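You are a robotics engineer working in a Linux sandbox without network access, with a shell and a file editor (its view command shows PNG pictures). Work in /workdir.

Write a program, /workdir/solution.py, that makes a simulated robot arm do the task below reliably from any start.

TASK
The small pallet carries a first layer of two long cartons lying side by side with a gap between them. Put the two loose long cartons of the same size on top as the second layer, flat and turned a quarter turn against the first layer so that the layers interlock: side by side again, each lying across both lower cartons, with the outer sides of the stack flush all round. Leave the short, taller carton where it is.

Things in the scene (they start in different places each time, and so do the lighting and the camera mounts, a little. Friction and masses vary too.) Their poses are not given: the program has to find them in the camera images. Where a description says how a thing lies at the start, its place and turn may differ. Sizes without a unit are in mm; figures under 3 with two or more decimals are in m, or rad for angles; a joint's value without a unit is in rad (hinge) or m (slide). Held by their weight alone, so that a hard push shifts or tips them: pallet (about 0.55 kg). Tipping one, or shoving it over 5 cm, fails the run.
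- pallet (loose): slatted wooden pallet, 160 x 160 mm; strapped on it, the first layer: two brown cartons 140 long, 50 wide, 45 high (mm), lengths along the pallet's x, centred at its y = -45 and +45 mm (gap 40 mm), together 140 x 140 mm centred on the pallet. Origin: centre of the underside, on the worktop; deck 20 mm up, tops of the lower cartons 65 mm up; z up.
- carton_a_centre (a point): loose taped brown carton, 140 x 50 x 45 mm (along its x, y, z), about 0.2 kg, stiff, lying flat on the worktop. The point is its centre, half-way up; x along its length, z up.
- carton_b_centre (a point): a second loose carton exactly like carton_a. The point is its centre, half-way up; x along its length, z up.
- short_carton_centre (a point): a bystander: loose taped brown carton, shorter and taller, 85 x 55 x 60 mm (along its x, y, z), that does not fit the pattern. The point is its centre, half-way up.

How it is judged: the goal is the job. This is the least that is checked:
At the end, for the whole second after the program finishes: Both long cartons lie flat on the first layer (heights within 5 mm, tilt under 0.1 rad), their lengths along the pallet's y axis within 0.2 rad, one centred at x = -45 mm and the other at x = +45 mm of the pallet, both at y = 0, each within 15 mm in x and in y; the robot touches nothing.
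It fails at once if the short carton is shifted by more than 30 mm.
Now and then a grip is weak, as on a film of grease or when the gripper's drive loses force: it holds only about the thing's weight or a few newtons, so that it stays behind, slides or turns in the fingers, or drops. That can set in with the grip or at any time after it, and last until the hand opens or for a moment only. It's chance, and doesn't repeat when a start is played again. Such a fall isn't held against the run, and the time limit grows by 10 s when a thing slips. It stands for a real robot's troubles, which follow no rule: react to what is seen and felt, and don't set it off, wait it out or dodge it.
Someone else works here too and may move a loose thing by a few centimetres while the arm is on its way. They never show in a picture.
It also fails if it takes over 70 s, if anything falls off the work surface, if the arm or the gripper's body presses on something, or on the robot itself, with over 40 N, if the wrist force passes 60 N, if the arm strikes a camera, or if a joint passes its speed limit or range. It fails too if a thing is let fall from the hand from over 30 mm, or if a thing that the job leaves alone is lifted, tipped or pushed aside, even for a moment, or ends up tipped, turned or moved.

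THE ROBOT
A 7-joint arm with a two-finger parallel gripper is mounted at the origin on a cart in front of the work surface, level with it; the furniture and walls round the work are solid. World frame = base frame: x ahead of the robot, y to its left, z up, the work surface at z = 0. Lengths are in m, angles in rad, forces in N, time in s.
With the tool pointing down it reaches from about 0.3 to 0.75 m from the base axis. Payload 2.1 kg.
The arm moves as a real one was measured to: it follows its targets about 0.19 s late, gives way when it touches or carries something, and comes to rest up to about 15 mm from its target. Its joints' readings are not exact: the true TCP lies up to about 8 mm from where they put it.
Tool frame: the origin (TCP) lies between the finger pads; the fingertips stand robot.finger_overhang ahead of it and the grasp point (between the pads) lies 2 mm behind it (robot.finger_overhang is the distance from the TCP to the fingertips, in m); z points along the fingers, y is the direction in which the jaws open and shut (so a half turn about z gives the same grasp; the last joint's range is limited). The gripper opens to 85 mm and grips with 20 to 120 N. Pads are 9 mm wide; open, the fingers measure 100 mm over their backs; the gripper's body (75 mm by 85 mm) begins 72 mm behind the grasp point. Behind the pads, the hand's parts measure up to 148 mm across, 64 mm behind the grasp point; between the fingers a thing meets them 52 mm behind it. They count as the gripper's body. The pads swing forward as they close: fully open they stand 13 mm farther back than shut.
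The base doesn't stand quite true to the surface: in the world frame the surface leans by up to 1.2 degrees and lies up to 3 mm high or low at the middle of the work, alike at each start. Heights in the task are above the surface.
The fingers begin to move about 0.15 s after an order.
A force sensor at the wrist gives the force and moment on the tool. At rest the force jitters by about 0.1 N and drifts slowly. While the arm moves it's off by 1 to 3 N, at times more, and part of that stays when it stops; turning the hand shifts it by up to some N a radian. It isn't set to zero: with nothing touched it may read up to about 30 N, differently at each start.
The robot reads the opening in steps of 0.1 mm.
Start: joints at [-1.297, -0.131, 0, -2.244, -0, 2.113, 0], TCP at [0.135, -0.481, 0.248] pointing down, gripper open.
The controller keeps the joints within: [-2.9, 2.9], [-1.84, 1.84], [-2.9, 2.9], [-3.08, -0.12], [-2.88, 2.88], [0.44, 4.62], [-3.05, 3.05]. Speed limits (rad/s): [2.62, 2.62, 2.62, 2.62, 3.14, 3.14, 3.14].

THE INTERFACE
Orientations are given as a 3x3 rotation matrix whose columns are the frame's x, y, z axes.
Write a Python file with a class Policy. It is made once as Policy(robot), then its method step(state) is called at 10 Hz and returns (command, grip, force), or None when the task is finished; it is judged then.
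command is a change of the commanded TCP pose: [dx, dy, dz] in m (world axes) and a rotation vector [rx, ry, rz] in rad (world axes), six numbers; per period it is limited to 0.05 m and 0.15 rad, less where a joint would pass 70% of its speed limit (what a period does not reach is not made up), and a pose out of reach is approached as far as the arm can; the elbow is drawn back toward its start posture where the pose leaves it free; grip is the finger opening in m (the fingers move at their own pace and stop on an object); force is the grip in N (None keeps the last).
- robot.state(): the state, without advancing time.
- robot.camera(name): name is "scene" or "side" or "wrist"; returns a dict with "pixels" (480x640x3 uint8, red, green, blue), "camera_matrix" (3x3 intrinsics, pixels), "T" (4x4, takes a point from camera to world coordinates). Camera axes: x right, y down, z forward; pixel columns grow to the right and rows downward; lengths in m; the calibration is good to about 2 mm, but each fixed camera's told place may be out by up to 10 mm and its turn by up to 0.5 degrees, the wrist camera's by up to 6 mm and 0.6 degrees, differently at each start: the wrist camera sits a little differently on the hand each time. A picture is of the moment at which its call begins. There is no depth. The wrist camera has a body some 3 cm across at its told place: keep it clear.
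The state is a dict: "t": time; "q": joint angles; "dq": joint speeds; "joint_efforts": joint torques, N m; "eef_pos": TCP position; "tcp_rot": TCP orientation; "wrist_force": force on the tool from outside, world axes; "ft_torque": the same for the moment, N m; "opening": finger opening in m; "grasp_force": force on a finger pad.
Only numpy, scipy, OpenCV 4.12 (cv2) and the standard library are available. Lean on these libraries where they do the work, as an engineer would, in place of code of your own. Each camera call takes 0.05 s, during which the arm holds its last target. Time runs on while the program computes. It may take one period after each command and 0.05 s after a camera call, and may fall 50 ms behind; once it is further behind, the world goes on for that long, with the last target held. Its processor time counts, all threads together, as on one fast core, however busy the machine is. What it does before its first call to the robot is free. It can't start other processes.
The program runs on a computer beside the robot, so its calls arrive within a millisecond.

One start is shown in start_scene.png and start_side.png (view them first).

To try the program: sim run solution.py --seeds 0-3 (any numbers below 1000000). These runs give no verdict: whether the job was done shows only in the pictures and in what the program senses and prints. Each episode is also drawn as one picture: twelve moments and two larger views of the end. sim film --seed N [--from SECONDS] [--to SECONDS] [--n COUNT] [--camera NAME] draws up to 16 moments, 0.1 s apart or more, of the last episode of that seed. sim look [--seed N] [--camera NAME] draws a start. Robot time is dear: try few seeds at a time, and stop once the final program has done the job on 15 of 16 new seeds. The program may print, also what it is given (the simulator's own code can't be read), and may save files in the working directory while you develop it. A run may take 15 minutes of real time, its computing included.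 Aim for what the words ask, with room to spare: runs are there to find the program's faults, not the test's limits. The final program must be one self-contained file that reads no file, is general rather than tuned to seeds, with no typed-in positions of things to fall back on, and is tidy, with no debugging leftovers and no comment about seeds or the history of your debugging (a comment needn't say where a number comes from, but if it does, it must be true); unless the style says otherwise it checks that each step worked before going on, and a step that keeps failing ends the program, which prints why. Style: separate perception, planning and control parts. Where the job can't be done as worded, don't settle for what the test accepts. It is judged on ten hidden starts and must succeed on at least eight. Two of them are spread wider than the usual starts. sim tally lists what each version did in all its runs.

```bash
cd /workdir; ls -la; sim --help; nproc; python3 -c "import cv2,scipy,numpy;print(cv2.__version__,scipy.__version__,numpy.__version__)"
```

View /workdir/start_scene.png

View /workdir/start_side.png

```text
total 820
drwxr-xr-x  3 agent agent   4096 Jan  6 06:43 .
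drwxr-xr-x 23 root  root    4096 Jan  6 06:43 ..
drwxr-xr-x  2 agent agent   4096 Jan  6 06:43 pics
-rw-r--r--  1 agent agent 445352 Jan  1  1970 start_scene.png
-rw-r--r--  1 agent agent 380253 Jan  1  1970 start_side.png
usage: sim [-h] {run,look,film,tally} ...

positional arguments:
  {run,look,film,tally}

options:
  -h, --help            show this help message and exit
4
4.12.0 1.16.1 2.3.5
```

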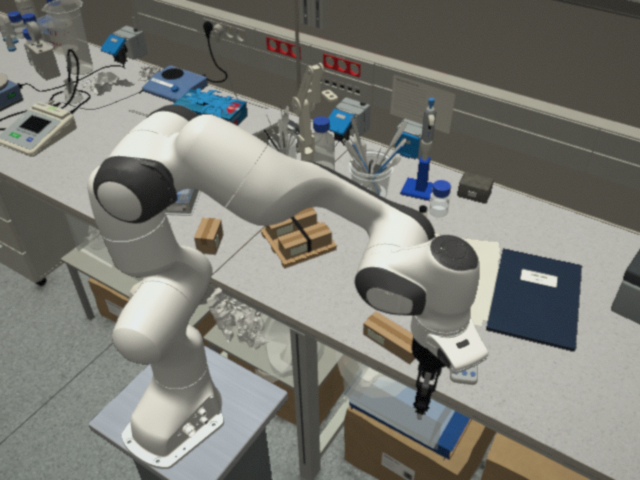

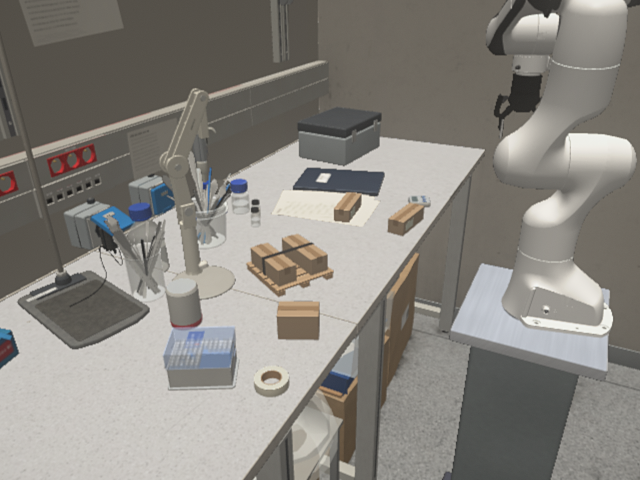

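```bash
cd /workdir; for c in run look film tally; do sim $c --help; done; sim look --seed 1; sim look --seed 2 --camera side; sim look --seed 2 --camera wrist; ls -la pics
```

```text
usage: sim run [-h] [--seeds SEEDS] [--film] program

positional arguments:
  program

options:
  -h, --help     show this help message and exit
  --seeds SEEDS
  --film
usage: sim look [-h] [--seed SEED] [--camera CAMERA]

options:
  -h, --help       show this help message and exit
  --seed SEED
  --camera CAMERA
usage: sim film [-h] [--seed SEED] [--from START] [--to STOP] [--n N]
                [--camera CAMERA]

options:
  -h, --help       show this help message and exit
  --seed SEED
  --from START
  --to STOP
  --n N
  --camera CAMERA
usage: sim tally [-h] [program]

positional arguments:
  program

options:
  -h, --help  show this help message and exit
picture: /workdir/pics/look_1.png
picture: /workdir/pics/look_2.png
picture: /workdir/pics/look_3.png
total 1292
drwxr-xr-x 2 agent agent   4096 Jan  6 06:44 .
drwxr-xr-x 3 agent agent   4096 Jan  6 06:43 ..
-rw-r--r-- 1 agent agent 434592 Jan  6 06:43 look_1.png
-rw-r--r-- 1 agent agent 393077 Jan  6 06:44 look_2.png
-rw-r--r-- 1 agent agent 479255 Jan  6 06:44 look_3.png
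```

View /workdir/pics/look_1.png

View /workdir/pics/look_2.png

View /workdir/pics/look_3.png

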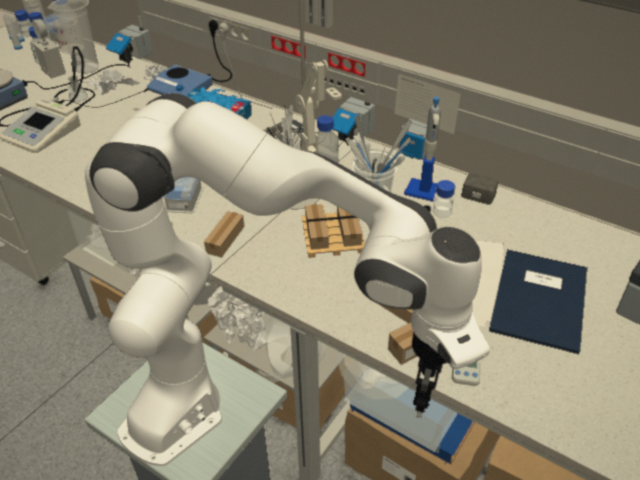

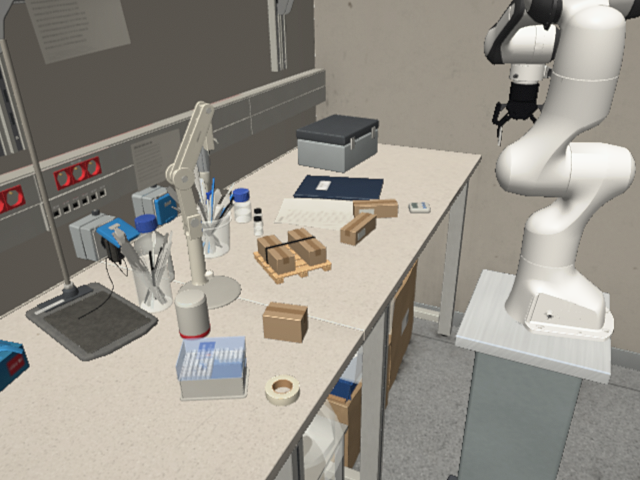

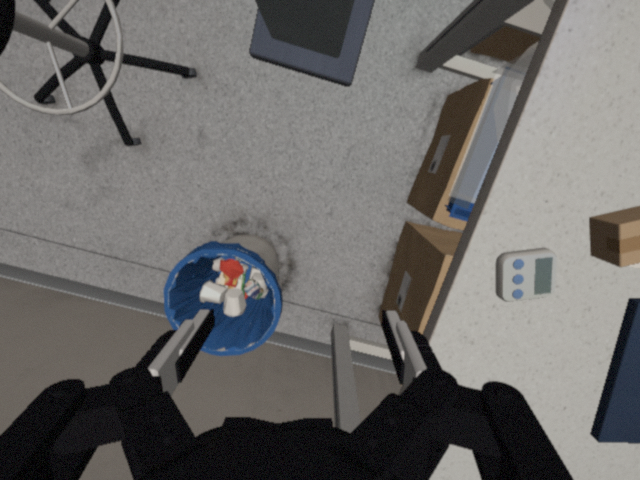

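```bash
cd /workdir; mkdir -p data; cat > probe0.py <<'E'
import numpy as np, pickle, time
np.set_printoptions(precision=4,suppress=True,linewidth=150)
class Policy:
    def __init__(s,r):
        s.r=r
        print([a for a in dir(r) if not a.startswith('_')], r.finger_overhang)
        print(r.state())
        d={}
        for n in ('scene','side','wrist'):
            c=r.camera(n); d[n]=c; print(n,c.keys(),c['camera_matrix'],c['T'],sep='\n')
        st=r.state();T=np.eye(4);T[:3,:3]=st['tcp_rot'];T[:3,3]=st['eef_pos']
        print(np.linalg.inv(T)@d['wrist']['T'])
        pickle.dump(d,open('data/p0.pkl','wb'))
    def step(s,st): return None
E
sim run probe0.py --seeds 0; ls data pics
```

```text
seed 0: ran (1.45 s)
  peaks (forces smoothed over 0.04 s; joint_speed as a share of its limit): {'wrist_N': 0.05, 'joint_speed': 0.0}
  printed:
    ['MotionError', 'camera', 'finger_overhang', 'state'] 0.017
    {'t': 0.0, 'q': array([-1.297 , -0.1316,  0.0002, -2.2432, -0.    ,  2.1127,  0.    ]), 'dq': array([-0.0025, -0.0009, -0.0021, -0.0005,  0.0012,  0.0033,  0.0003]), 'joint_efforts': array([ -0.3333, -26.3698,  -0.4979,  22.9269,   0.6771,   2.3206,  -0.0211]), 'eef_pos': array([ 0.1354, -0.4816,  0.2488]), 'tcp_rot': array([[ 0.2706, -0.9627,  0.0003],
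           [-0.9627, -0.2706, -0.001 ],
           [ 0.0011,  0.    , -1.    ]]), 'wrist_force': array([  5.7086,  11.1002, -18.601 ]), 'ft_torque': array([ 0.3671, -0.0088,  0.1048]), 'grasp_force': 0.0, 'opening': 0.08541}
    scene
    dict_keys(['pixels', 'camera_matrix', 'T'])
    [[649.0257   0.     328.3084]
     [  0.     649.0257 243.3317]
     [  0.       0.       1.    ]]
    [[ 0.5388 -0.5673  0.6228 -0.5398]
     [-0.8423 -0.3516  0.4084 -0.7214]
     [-0.0128 -0.7447 -0.6673  1.1924]
     [ 0.      0.      0.      1.    ]]
    side
    dict_keys(['pixels', 'camera_matrix', 'T'])
    [[530.3996   0.     318.229 ]
     [  0.     530.3996 243.0158]
     [  0.       0.       1.    ]]
    [[-0.9024 -0.1678  0.397  -0.0281]
     [-0.4305  0.3964 -0.8109  1.1242]
     [-0.0213 -0.9026 -0.4299  0.6532]
     [ 0.      0.      0.      1.    ]]
    wrist
    dict_keys(['pixels', 'camera_matrix', 'T'])
    [[346.6945   0.     321.5121]
     [  0.     346.6945 244.3292]
     [  0.       0.       1.    ]]
    [[ 0.9626  0.2594  0.078   0.1262]
     [ 0.2709 -0.9213 -0.2788 -0.4   ]
     [-0.0005  0.2895 -0.9572  0.4034]
     [ 0.      0.      0.      1.    ]]
    [[-0.0003  0.9575  0.2885 -0.0809]
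     [-1.     -0.0004  0.0003 -0.0132]
     [ 0.0004 -0.2885  0.9575 -0.1547]
     [ 0.      0.      0.      1.    ]]
1 run
data:
p0.pkl

pics:
look_1.png
look_2.png
look_3.png
```

```bash
cd /workdir; cat > ortho.py <<'E'
import numpy as np,cv2,pickle
def ortho(c,z=0,res=0.0015):
    xs=np.arange(1.1,0.1,-res); ys=np.arange(0.7,-0.7,-res)
    X,Y=np.meshgrid(xs,ys,indexing='ij')
    P=np.stack([X,Y,np.full_like(X,z)],-1)
    T=c['T'];pc=(P-T[:3,3])@T[:3,:3];uv=pc@c['camera_matrix'].T;uv=uv[...,:2]/uv[...,2:]
    im=cv2.remap(c['pixels'][...,::-1].copy(),uv[...,0].astype('f4'),uv[...,1].astype('f4'),1)
    for x in np.arange(0.2,1.1,.1):
        r=int((1.1-x)/res);cv2.line(im,(0,r),(2000,r),(0,255,0),1);cv2.putText(im,'%.1f'%x,(0,r),0,.4,(0,0,255))
    for y in np.arange(-.6,.7,.1):
        r=int((.7-y)/res);cv2.line(im,(r,0),(r,2000),(0,255,0),1);cv2.putText(im,'%.1f'%y,(r,12),0,.4,(0,0,255))
    return im
if __name__=='__main__':
    d=pickle.load(open('data/p0.pkl','rb'))
    cv2.imwrite('o.png',np.vstack([ortho(d['scene']),ortho(d['side'])]))
E
python3 ortho.py
```

View /workdir/o.png

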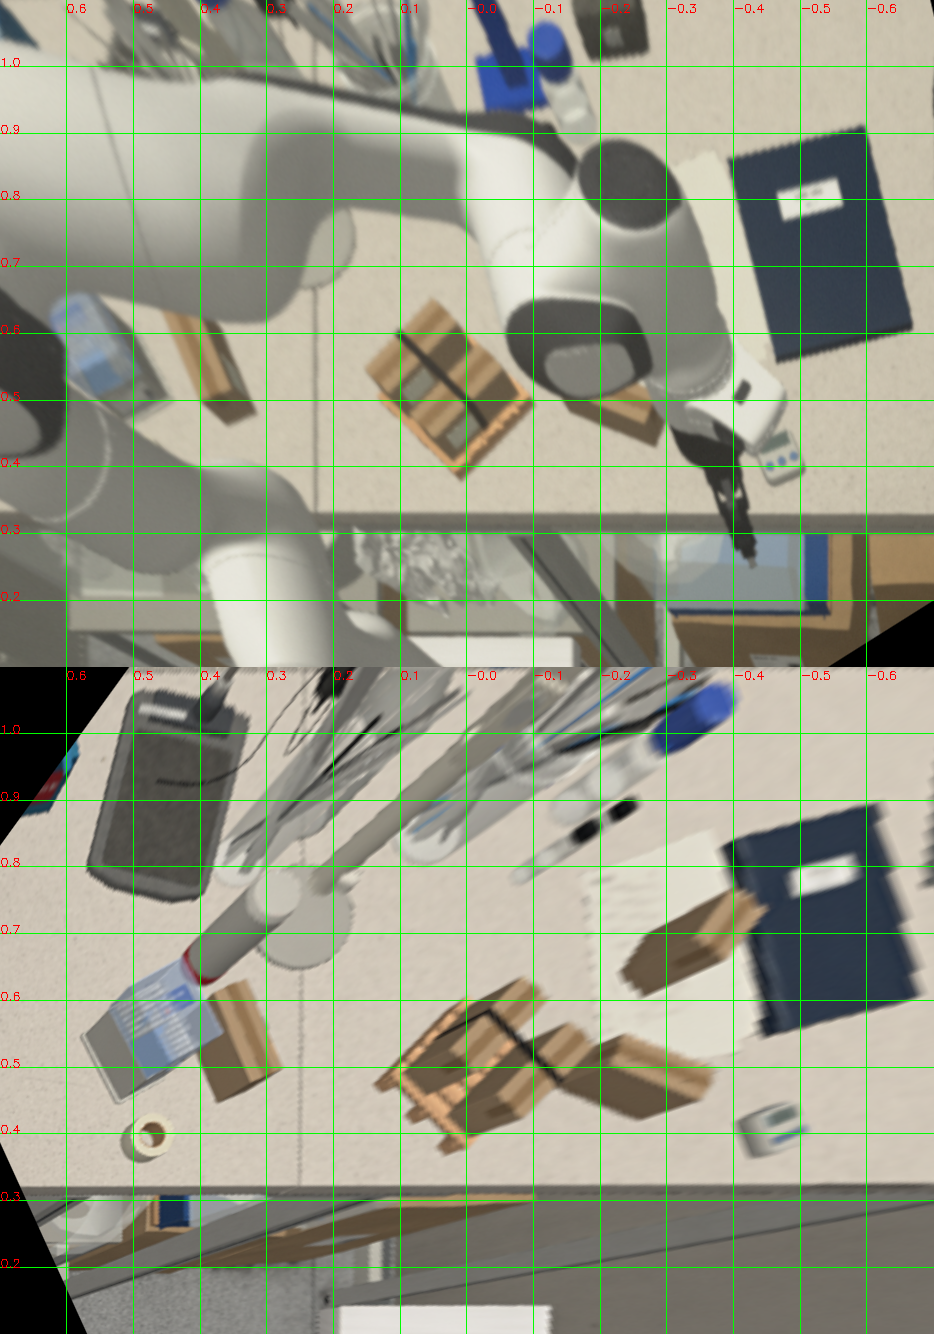

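```bash
cd /workdir; for s in 3 4 5 6 7 8 9 10 11 12 13 14; do sim look --seed $s --camera side; done >/dev/null; python3 -c "
import cv2,numpy as np
ims=[cv2.resize(cv2.imread(f'pics/look_{i}.png')[150:400,130:480],None,fx=1.4,fy=1.4) for i in range(4,16)]
cv2.imwrite('o.png',np.vstack([np.hstack(ims[i:i+3]) for i in range(0,12,3)]))"
cat > probe1.py <<'E'
import numpy as np, pickle, time, os
from scipy.spatial.transform import Rotation as Rot
np.set_printoptions(precision=4,suppress=True,linewidth=150)
def down(y): return Rot.from_euler('z',y).as_matrix()@np.diag([1.,-1,-1])
class Policy:
    def __init__(s,r):
        s.r=r; st=r.state(); s.p=st['eef_pos'].copy(); s.R=st['tcp_rot'].copy(); s.g=s.run(); s.log=[]; s.shots=[]
    def shot(s,*names):
        for n in names:
            st=s.r.state(); c=s.r.camera(n); s.shots.append((n,st,c))
    def move(s,p,R,T,hold=8):
        p0=s.p.copy();R0=s.R.copy();rv=Rot.from_matrix(R@R0.T).as_rotvec();n=int(T*10);a0=0
        for i in range(1,n+1):
            u=i/n;a=u**3*(10-15*u+6*u*u)
            s.p=p0+a*(p-p0);s.R=Rot.from_rotvec(a*rv).as_matrix()@R0
            yield np.r_[(a-a0)*(p-p0),(a-a0)*rv];a0=a
        for i in range(hold): yield np.zeros(6)
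        print(s.st['t'],s.st['eef_pos']-s.p,Rot.from_matrix(s.st['tcp_rot']@s.R.T).as_rotvec(),s.st['wrist_force'],s.st['q'])
    def run(s):
        s.shot('scene','side')
        yield from s.move(np.array([.46,-.22,.30]),down(0),2.2); s.shot('wrist')
        yield from s.move(np.array([.52,0,.30]),down(0),1.4); s.shot('wrist','side')
        yield from s.move(np.array([.48,0.15,.30]),down(0),1.2); s.shot('wrist')
        yield from s.move(np.array([.52,0,.17]),down(0),1.4); s.shot('wrist')
        yield from s.move(np.array([.52,0,.17]),down(-1.5),1.9); s.shot('wrist')
        yield from s.move(np.array([.52,-.25,.14]),down(-1.5),1.4); s.shot('wrist')
        pickle.dump((s.shots,s.log),open('data/p1_%d.pkl'%len([f for f in os.listdir('data') if f.startswith('p1')]),'wb'))
    def step(s,st):
        s.st=st; s.log.append((st,s.p.copy(),s.R.copy()))
        c=next(s.g,None)
        return None if c is None else (c,0.085,None)
E
sim run probe1.py --seeds 0; ls data pics
```

View /workdir/o.png

```text
seed 0: ran (16.05 s)
  peaks (forces smoothed over 0.04 s; joint_speed as a share of its limit): {'wrist_N': 1.38, 'joint_speed': 0.45}
  printed:
    3.1 [-0.0002  0.0019 -0.0032] [-0.0061 -0.0139 -0.0134] [  3.6277  10.3107 -18.748 ] [-0.6737 -0.1601  0.2193 -2.1465  0.0388  2.0051 -0.4595]
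    5.35 [-0.0013 -0.0007 -0.0033] [ 0.0014 -0.0133  0.0144] [  3.3698  10.1625 -18.3754] [-0.2758 -0.1296  0.2626 -2.1122  0.0388  1.9999 -0.0455]
    7.45 [ 0.0087  0.0009 -0.0029] [ 0.0026 -0.0038  0.0165] [  3.3776  10.145  -18.6395] [ 0.0489 -0.1444  0.2386 -2.1258  0.0388  1.9895  0.253 ]
    9.7 [-0.0021  0.0044 -0.0011] [ 0.0151  0.0134 -0.0195] [  3.2566   9.9545 -18.4252] [ 0.0023  0.032   0.0002 -2.2692  0.0202  2.2878  0.0086]
    12.45 [-0.0021  0.0022 -0.0011] [0.0152 0.0131 0.0113] [  6.1613  11.0854 -18.5874] [ 0.0023  0.032  -0.004  -2.2692  0.0202  2.2878  1.4736]
    14.7 [-0.0057  0.0017 -0.0013] [-0.0115  0.0107 -0.0036] [  6.079   10.9264 -18.6035] [-0.3103  0.2186 -0.1378 -2.1101  0.0202  2.3219  1.0448]
seed 0 drawn, picture: /workdir/pics/film_2_0.png
1 run
data:
p0.pkl
p1_0.pkl

pics:
film_2_0.png
look_1.png
look_10.png
look_11.png
look_12.png
look_13.png
look_14.png
look_15.png
look_2.png
look_3.png
look_4.png
look_5.png
look_6.png
look_7.png
look_8.png
look_9.png
```

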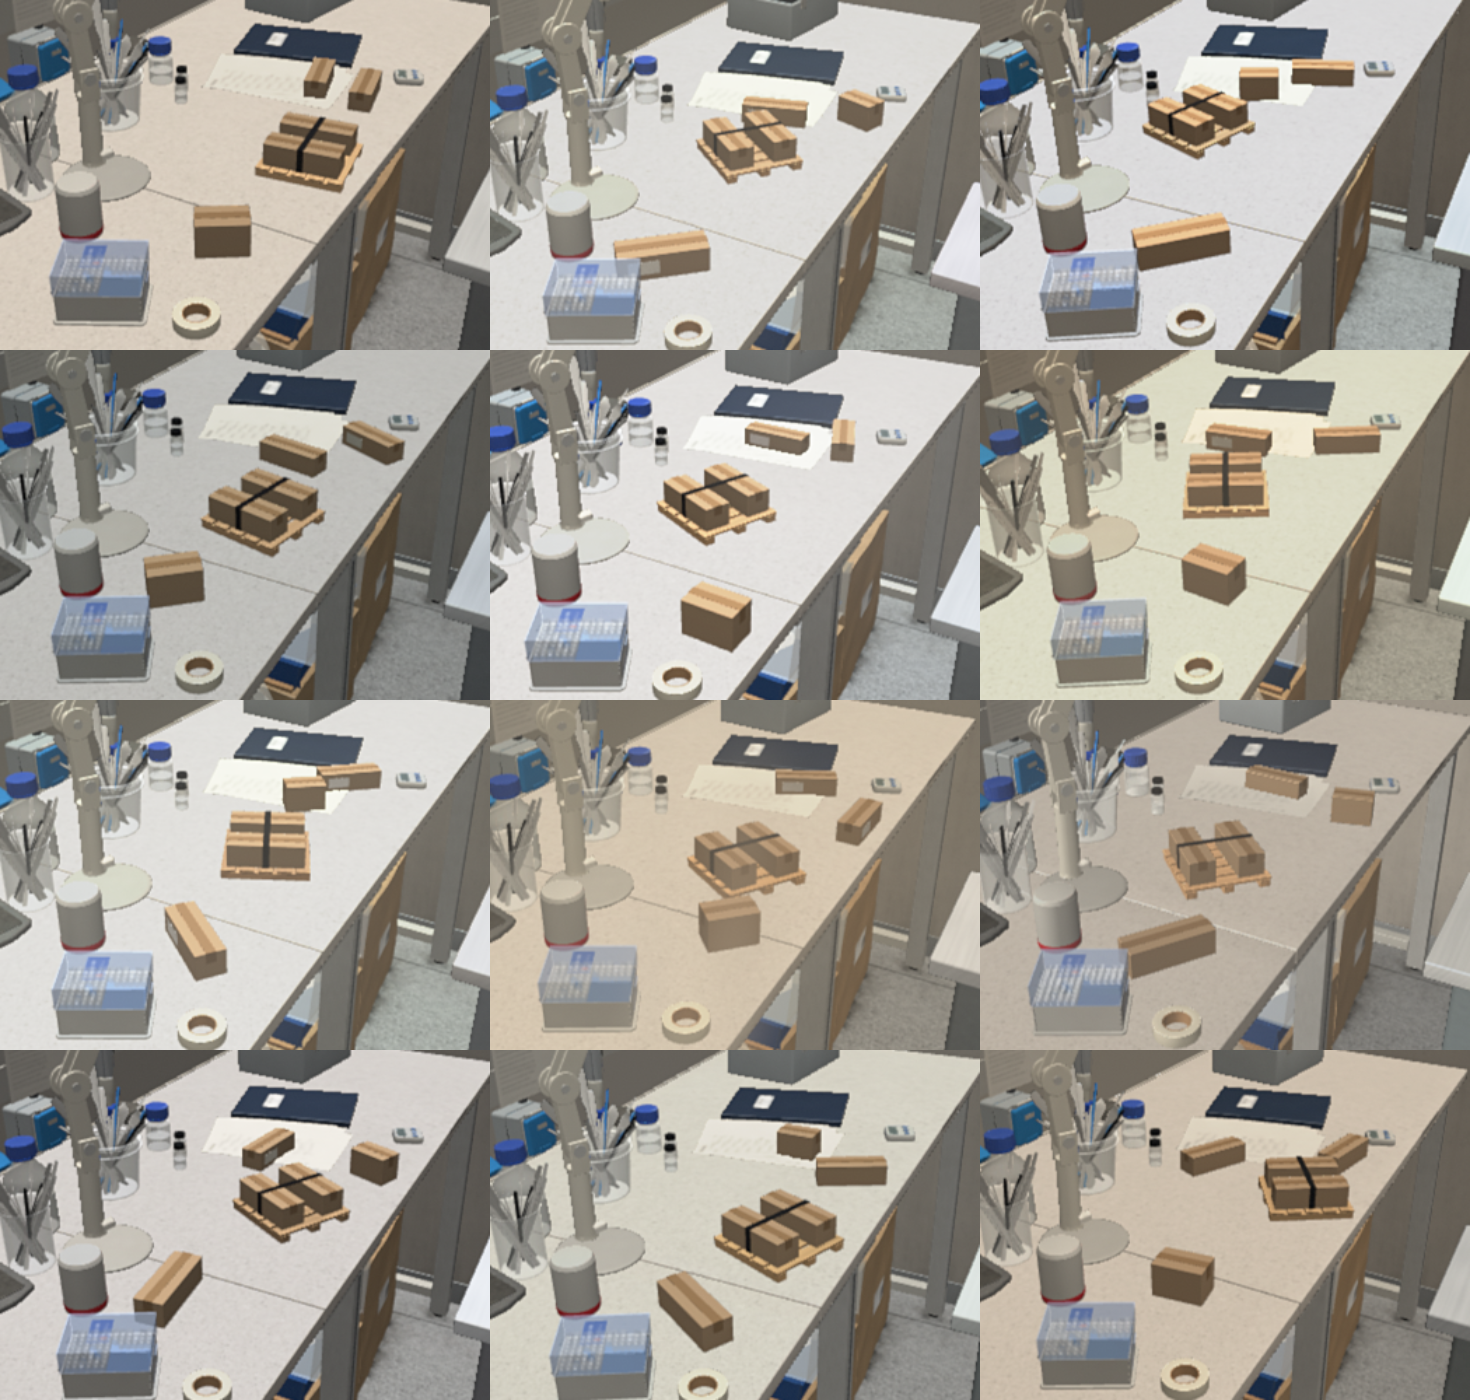

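```bash
cd /workdir; cat > show.py <<'E'
import cv2,numpy as np,pickle,sys
def mont(ims,n=3):
    ims=list(ims)
    while len(ims)%n: ims.append(np.zeros_like(ims[0]))
    return np.vstack([np.hstack(ims[i:i+n]) for i in range(0,len(ims),n)])
if __name__=='__main__':
    sh,_=pickle.load(open(sys.argv[1],'rb'))
    cv2.imwrite('o.png',mont([c['pixels'][...,::-1] for n,s,c in sh if n=='wrist'],2))
E
python3 show.py data/p1_0.pkl
```

View /workdir/o.png

View /workdir/pics/film_2_0.png

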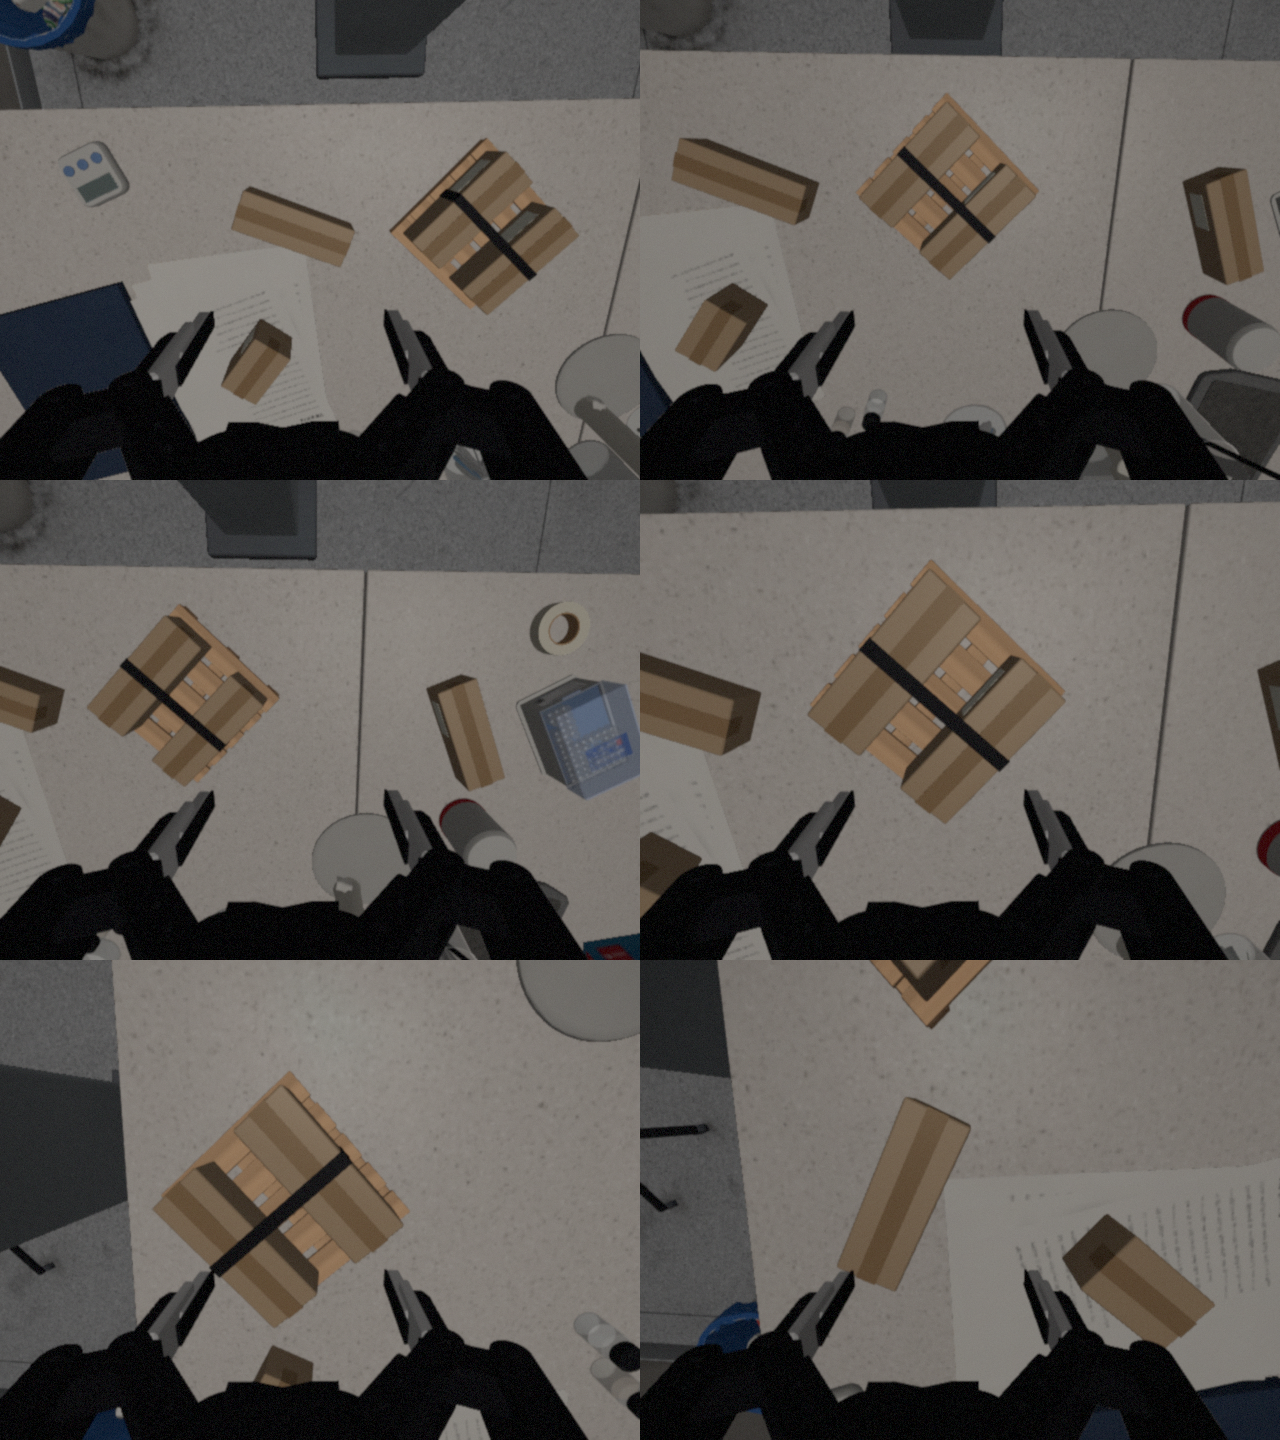

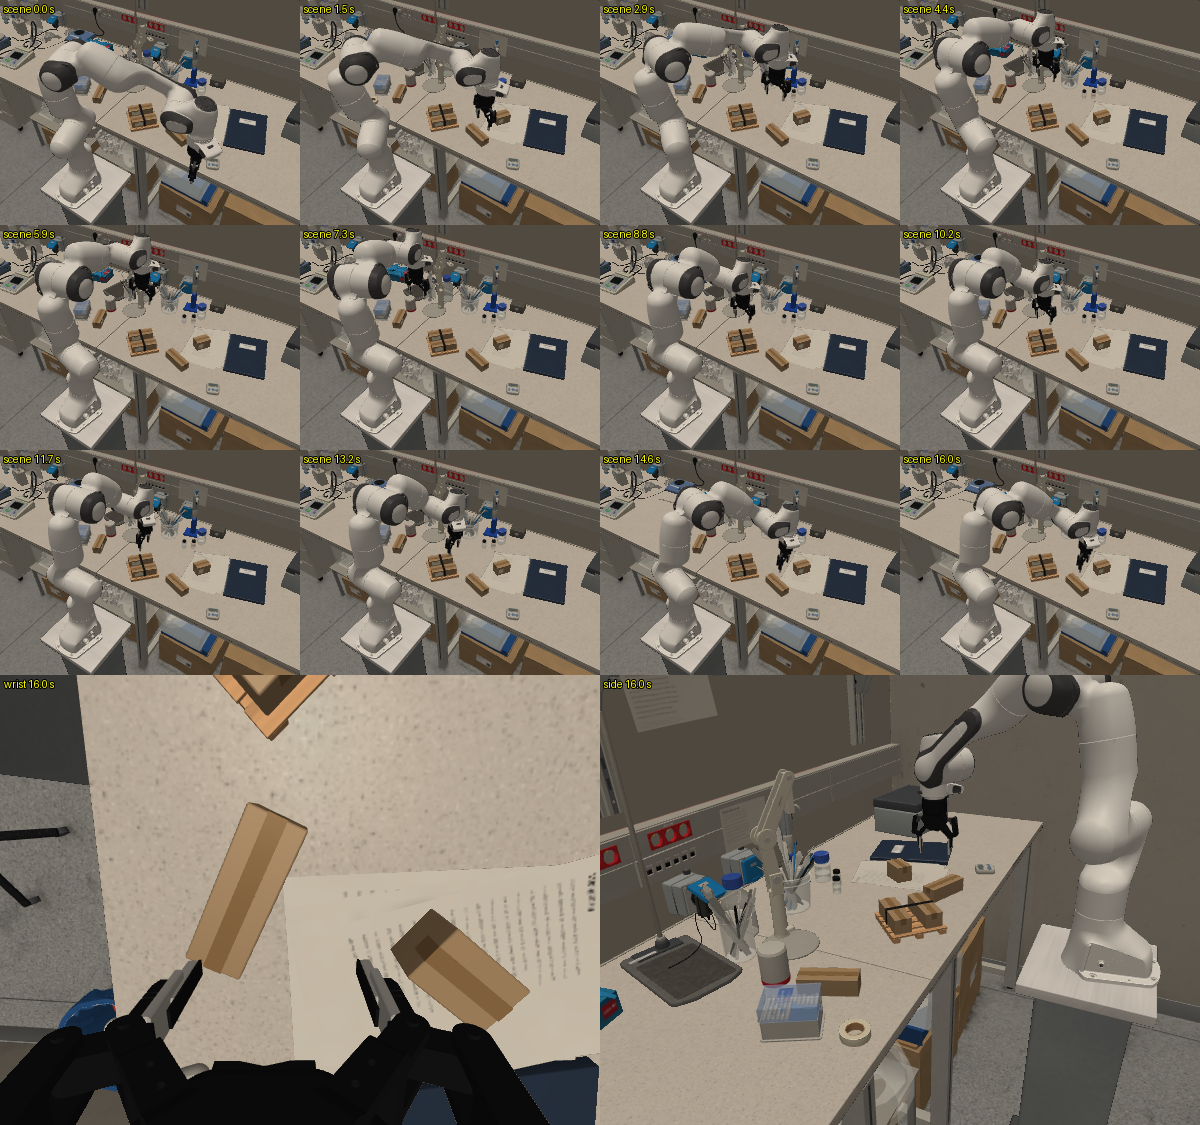

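```bash
cd /workdir; python3 -c "import matplotlib; print(matplotlib.__version__)"; cat > a.py <<'E'
import pickle,numpy as np,cv2
from scipy.spatial.transform import Rotation as Rot
np.set_printoptions(precision=1,suppress=True,linewidth=170)
sh,log=pickle.load(open('data/p1_0.pkl','rb'))
for st,p,R in log[28:100]:
    print('%.2f'%st['t'],p*1e3,st['eef_pos']*1e3,Rot.from_matrix(st['tcp_rot']@R.T).as_rotvec()*1e3,st['wrist_force'])
for n,st,c in sh:
    if n=='wrist':
        T=np.eye(4);T[:3,:3]=st['tcp_rot'];T[:3,3]=st['eef_pos'];print((np.linalg.inv(T)@c['T'])[:3].ravel()*1e3)
im=[c for n,s,c in sh if n=='wrist'][3]['pixels']
cv2.imwrite('o.png',cv2.resize(cv2.convertScaleAbs(im[60:360,150:450,::-1],alpha=1.6),None,fx=4,fy=4,interpolation=cv2.INTER_CUBIC))
E
python3 a.py
```

View /workdir/o.png

```text
2.90 [ 460. -220.  300.] [ 459.5 -218.7  296.7] [ -8.4 -12.7 -14.5] [  3.6   9.8 -18.7]
3.00 [ 460. -220.  300.] [ 459.7 -218.4  296.7] [ -7.3 -13.3 -13.9] [  3.3   9.7 -18.7]
3.10 [ 460. -220.  300.] [ 459.8 -218.1  296.8] [ -6.1 -13.9 -13.4] [  3.6  10.3 -18.7]
3.25 [ 460.2 -219.3  300. ] [ 459.9 -217.9  296.8] [ -4.6 -14.6 -13. ] [  3.6   9.9 -18.7]
3.35 [ 461.4 -214.9  300. ] [ 460.  -217.6  296.7] [ -3.8 -14.9 -12.5] [  3.3   9.6 -18.6]
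3.45 [ 464.2 -204.7  300. ] [ 460.6 -216.2  296.8] [ -3.  -14.9  -9.6] [  2.9   9.5 -18.4]
3.55 [ 468.7 -188.2  300. ] [ 462.3 -211.9  296.7] [ -2.3 -14.3  -0.7] [  3.4   8.7 -19.3]
3.65 [ 474.8 -165.8  300. ] [ 465.9 -202.9  296.5] [ -1.5 -12.9   7.6] [  2.4   8.8 -19.3]
3.75 [ 482.1 -139.1  300. ] [ 471.7 -187.7  296.3] [ -1.2 -11.1  11.5] [  3.    8.8 -18.9]
3.85 [ 490. -110.  300.] [ 479.6 -165.8  296. ] [-2.5 -9.  14.7] [  4.4   8.8 -18.4]
3.95 [497.9 -80.9 300. ] [ 488.2 -138.4  295.5] [-5.2 -7.3 17.9] [  3.6  10.2 -19.3]
4.05 [505.2 -54.2 300. ] [ 495.7 -108.   295. ] [-8.4 -5.6 20.7] [  4.    9.7 -18.2]
4.15 [511.3 -31.8 300. ] [501.5 -77.9 294.7] [-11.6  -5.   22.6] [  4.1   9.  -19.4]
4.25 [515.8 -15.3 300. ] [505.9 -51.  295.4] [-14.5  -6.9  23.4] [  3.5   9.6 -17.9]
4.35 [518.6  -5.1 300. ] [509.7 -29.2 296.7] [-15.7 -10.4  23.1] [  3.6  10.2 -19.5]
4.45 [519.8  -0.7 300. ] [512.9 -13.7 297.7] [-14.7 -13.2  22.2] [  3.9  11.6 -19.3]
4.55 [520.   0. 300.] [515.3  -4.7 297.8] [-12.4 -14.4  20.8] [  4.   11.4 -19. ]
4.65 [520.   0. 300.] [516.9  -0.8 297.4] [-10.3 -14.1  19.5] [  3.6  10.5 -18.9]
4.75 [520.   0. 300.] [517.8  -0.4 296.8] [ -7.9 -13.2  17.9] [  3.2   9.8 -18.4]
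4.85 [520.   0. 300.] [518.3  -1.3 296.5] [ -5.7 -12.7  16. ] [  3.4   9.6 -18.9]
4.95 [520.   0. 300.] [518.6  -1.9 296.4] [ -3.8 -12.6  14.5] [  3.4  10.  -18.8]
5.05 [520.   0. 300.] [518.7  -2.  296.4] [ -2.3 -12.7  14.4] [  3.2   9.9 -18.7]
5.15 [520.   0. 300.] [518.7  -1.6 296.5] [ -1.  -12.8  14.5] [  2.9   9.9 -19. ]
5.25 [520.   0. 300.] [518.7  -1.1 296.6] [  0.2 -13.1  14.5] [  3.2   9.5 -18.6]
5.35 [520.   0. 300.] [518.7  -0.7 296.7] [  1.4 -13.3  14.4] [  3.4  10.2 -18.4]
5.55 [519.8   0.8 300. ] [518.7  -0.3 296.7] [  3.4 -13.3  14.1] [  3.3   9.9 -18.4]
5.65 [518.6   5.3 300. ] [518.7   0.  296.7] [  4.  -13.3  13.9] [  3.1   9.8 -18.5]
5.75 [515.9  15.5 300. ] [518.7   1.6 296.8] [  4.8 -13.4  13.5] [  3.5   9.  -18.4]
5.85 [511.6  31.5 300. ] [518.4   6.7 296.7] [  5.2 -12.6  13.3] [  3.6   8.8 -18.9]
5.95 [506.1  52.  300. ] [517.7  17.  296.6] [  5.5 -10.6  13.6] [  4.7   9.  -17.9]
6.05 [500.  75. 300.] [516.2  32.9 296.3] [ 5.5 -7.9 14.5] [  3.6   9.1 -18.3]
6.15 [493.9  98.  300. ] [513.8  54.  296. ] [ 4.3 -5.3 16.5] [  3.    9.7 -17.8]
6.25 [488.4 118.5 300. ] [509.9  78.1 295.8] [ 2.  -3.6 19. ] [  2.5   9.2 -18.2]
6.35 [484.1 134.5 300. ] [504.6 102.  295.8] [-0.8 -3.3 21.5] [  2.8  10.  -17.7]
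6.45 [481.4 144.7 300. ] [498.8 122.8 296.1] [-3.4 -4.  23.3] [  3.1  11.2 -19. ]
6.55 [480.2 149.2 300. ] [493.9 138.3 296.5] [-5. -5. 24.] [  1.9   9.9 -19. ]
6.65 [480. 150. 300.] [490.7 147.4 296.8] [-5.6 -5.8 23.5] [  3.6  10.6 -18.8]
6.75 [480. 150. 300.] [489.3 151.3 296.8] [-5.7 -6.  22.5] [  3.2  10.5 -18.5]
6.85 [480. 150. 300.] [489.  151.8 296.8] [-5.  -5.6 21. ] [  3.5  10.2 -18.4]
6.95 [480. 150. 300.] [489.1 150.8 296.7] [-3.8 -5.1 18.9] [  3.1  10.1 -18.4]
7.05 [480. 150. 300.] [489.3 149.9 296.8] [-2.4 -4.8 17.1] [  3.4   9.7 -18.5]
7.15 [480. 150. 300.] [489.2 149.8 296.9] [-1.  -4.6 16.7] [  3.3  10.1 -18.5]
7.25 [480. 150. 300.] [489.1 150.1 297. ] [ 0.2 -4.3 16.7] [  3.2  10.2 -18.9]
7.35 [480. 150. 300.] [488.9 150.5 297. ] [ 1.4 -4.1 16.7] [  3.6  10.2 -18.4]
7.45 [480. 150. 300.] [488.7 150.9 297.1] [ 2.6 -3.8 16.5] [  3.4  10.1 -18.6]
7.60 [480.1 149.5 299.6] [488.5 151.3 297.1] [ 4.1 -3.5 16.1] [  3.4  10.1 -18.7]
7.70 [480.9 146.5 297. ] [488.3 151.2 297.1] [ 4.9 -3.1 15.9] [  3.4  10.2 -18.7]
7.80 [482.8 139.6 291. ] [488.  150.3 296.4] [ 5.6 -1.3 14.2] [  3.7  10.9 -18.3]
7.90 [485.8 128.3 281.2] [487.1 146.9 294.1] [5.7 3.7 8.1] [  3.4  11.4 -17.6]
8.00 [489.9 113.  268. ] [486.1 139.8 289.5] [ 5.9 10.7 -4.1] [  2.5  10.4 -18.1]
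8.10 [494.7  94.8 252.2] [487.4 128.9 281.7] [  8.7  11.4 -12.2] [  3.2  10.8 -17.2]
8.20 [500.  75. 235.] [490.5 114.2 269.9] [ 11.3   9.8 -15.8] [  2.   11.3 -17.6]
8.30 [505.3  55.2 217.8] [494.8  96.3 254.5] [ 12.5   8.6 -17.7] [  4.1   9.8 -18. ]
8.40 [510.1  37.  202. ] [499.7  76.2 237. ] [ 13.3   8.3 -19.3] [  3.4   9.6 -17. ]
8.50 [514.2  21.7 188.8] [504.5  56.  219.2] [ 14.    8.9 -20.7] [  3.3  10.  -18.7]
8.60 [517.2  10.4 179. ] [508.8  37.6 202.9] [ 14.6  10.  -21.9] [  3.9   8.8 -19.7]
8.70 [519.1   3.5 173. ] [512.4  22.7 189.2] [ 15.   11.3 -22.4] [  3.4   8.3 -18.6]
8.80 [519.9   0.5 170.4] [515.2  12.3 179.1] [ 15.2  12.7 -22.3] [  4.1   9.6 -19.5]
8.90 [520.   0. 170.] [516.8   6.4 172.5] [ 15.2  13.8 -21.7] [  3.5   9.  -19.3]
9.00 [520.   0. 170.] [517.5   4.5 169.4] [ 15.1  14.5 -20.7] [  3.4   9.3 -18.6]
9.10 [520.   0. 170.] [517.7   4.4 168.9] [ 15.1  14.3 -19.9] [  3.1   9.8 -18.3]
9.20 [520.   0. 170.] [517.8   4.4 168.9] [ 15.1  13.6 -19.7] [  3.3  10.  -18.6]
9.30 [520.   0. 170.] [517.9   4.4 168.9] [ 15.1  13.5 -19.6] [  3.3  10.  -18.5]
9.40 [520.   0. 170.] [517.9   4.4 168.9] [ 15.1  13.4 -19.6] [  3.3   9.8 -18.4]
9.50 [520.   0. 170.] [517.9   4.4 168.9] [ 15.1  13.4 -19.5] [  3.1   9.9 -18.6]
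9.60 [520.   0. 170.] [517.9   4.4 168.9] [ 15.1  13.4 -19.5] [  3.4  10.  -18.4]
9.70 [520.   0. 170.] [517.9   4.4 168.9] [ 15.1  13.4 -19.5] [  3.3  10.  -18.4]
9.85 [520.   0. 170.] [517.9   4.4 168.9] [ 15.1  13.4 -17.5] [  3.4  10.  -18.3]
9.95 [520.   0. 170.] [517.9   4.4 168.9] [15.2 13.3 -4.7] [  3.3  10.  -18.4]
10.05 [520.   0. 170.] [517.9   4.4 168.9] [15.4 13.1 26.4] [  3.2   9.9 -18.5]
10.15 [520.   0. 170.] [517.9   4.4 168.9] [15.7 12.7 75.3] [  3.4  10.4 -18.7]
10.25 [520.   0. 170.] [517.9   4.4 168.9] [ 16.   12.3 124.1] [  2.6  10.3 -18.4]
[   -0.3   957.5   288.5   -80.9 -1000.     -0.4     0.3   -13.2     0.4  -288.5   957.5  -154.6]
[   -0.3   957.5   288.5   -80.9 -1000.     -0.4     0.3   -13.2     0.4  -288.5   957.5  -154.7]
[   -0.3   957.5   288.5   -80.9 -1000.     -0.4     0.3   -13.2     0.4  -288.5   957.5  -154.7]
[   -0.3   957.5   288.5   -80.9 -1000.     -0.4     0.3   -13.2     0.4  -288.5   957.5  -154.6]
[   -0.3   957.5   288.5   -80.9 -1000.     -0.4     0.3   -13.2     0.4  -288.5   957.5  -154.7]
[   -0.3   957.5   288.5   -80.9 -1000.     -0.4     0.3   -13.2     0.4  -288.5   957.5  -154.7]
Traceback (most recent call last):
  File "<string>", line 1, in <module>
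    import matplotlib; print(matplotlib.__version__)
    ^^^^^^^^^^^^^^^^^
ModuleNotFoundError: No module named 'matplotlib'
```

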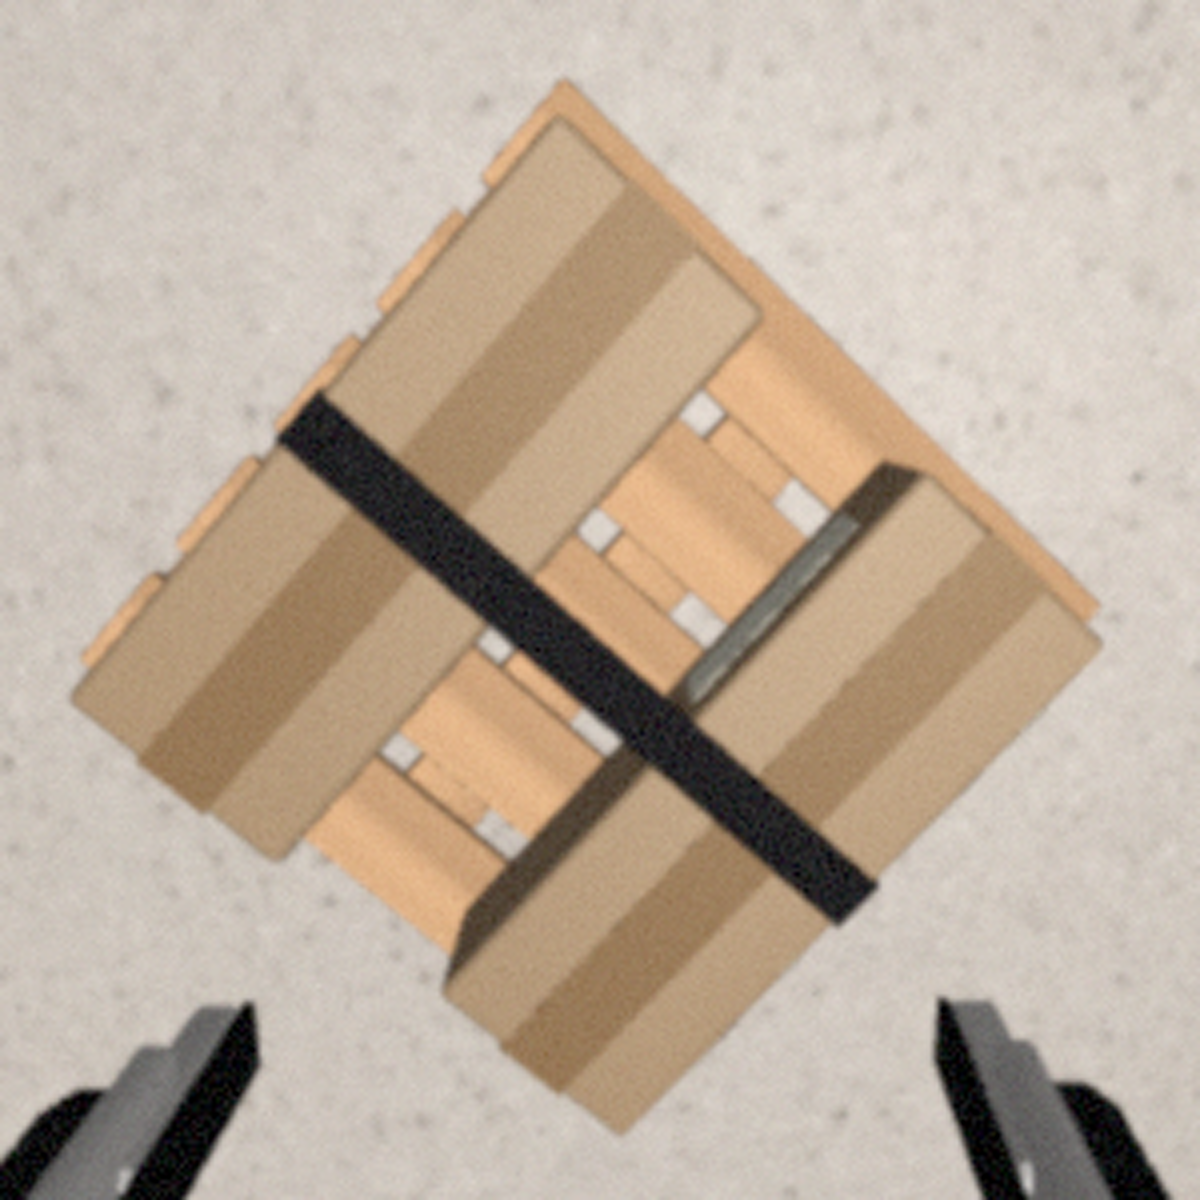

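```bash
cd /workdir; python3 - <<'E'
s=open('probe1.py').read()
a=s.index("        yield from s.move(np.array([.46");b=s.index("        pickle.dump")
s=s[:a]+'''        yield from s.move(np.array([.54,-.16,.30]),down(0),2.2,4); s.shot('wrist')
        yield from s.move(np.array([.52,0.16,.30]),down(0),1.4,4); s.shot('wrist')
        yield from s.move(np.array([.56,0,.17]),down(0),1.2,4); s.shot('wrist')
        yield from s.move(np.array([.54,-.25,.15]),down(-0.5),1.4,4); s.shot('wrist')
'''+s[b:]
s=s.replace("len([f for f in os.listdir('data') if f.startswith('p1')])","int(s.shots[0][2]['pixels'].sum())")
open('probe1.py','w').write(s)
E
sim run probe1.py --seeds 10,11,14 | grep -v '^    '; ls data; python3 -c "
import glob,pickle,cv2
from show import mont
ims=[]
for f in sorted(glob.glob('data/p1_???*.pkl')):
    sh,_=pickle.load(open(f,'rb')); ims+=[cv2.resize(c['pixels'][...,::-1],None,fx=.75,fy=.75) for n,s,c in sh if n=='wrist']
cv2.imwrite('o.png',mont(ims,4))"
```

View /workdir/o.png

```text
seed 10: ran (9.4 s)
  peaks (forces smoothed over 0.04 s; joint_speed as a share of its limit): {'wrist_N': 1.73, 'joint_speed': 0.25}
  printed:
seed 11: ran (9.4 s)
  peaks (forces smoothed over 0.04 s; joint_speed as a share of its limit): {'wrist_N': 1.73, 'joint_speed': 0.25}
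  printed:
seed 14: ran (9.4 s)
  peaks (forces smoothed over 0.04 s; joint_speed as a share of its limit): {'wrist_N': 1.73, 'joint_speed': 0.25}
  printed:
seed 10 drawn, picture: /workdir/pics/film_5_10.png
seed 11 drawn, picture: /workdir/pics/film_5_11.png
seed 14 drawn, picture: /workdir/pics/film_5_14.png
3 run
p0.pkl
p1_0.pkl
p1_104730088.pkl
p1_116638015.pkl
p1_123885316.pkl
```

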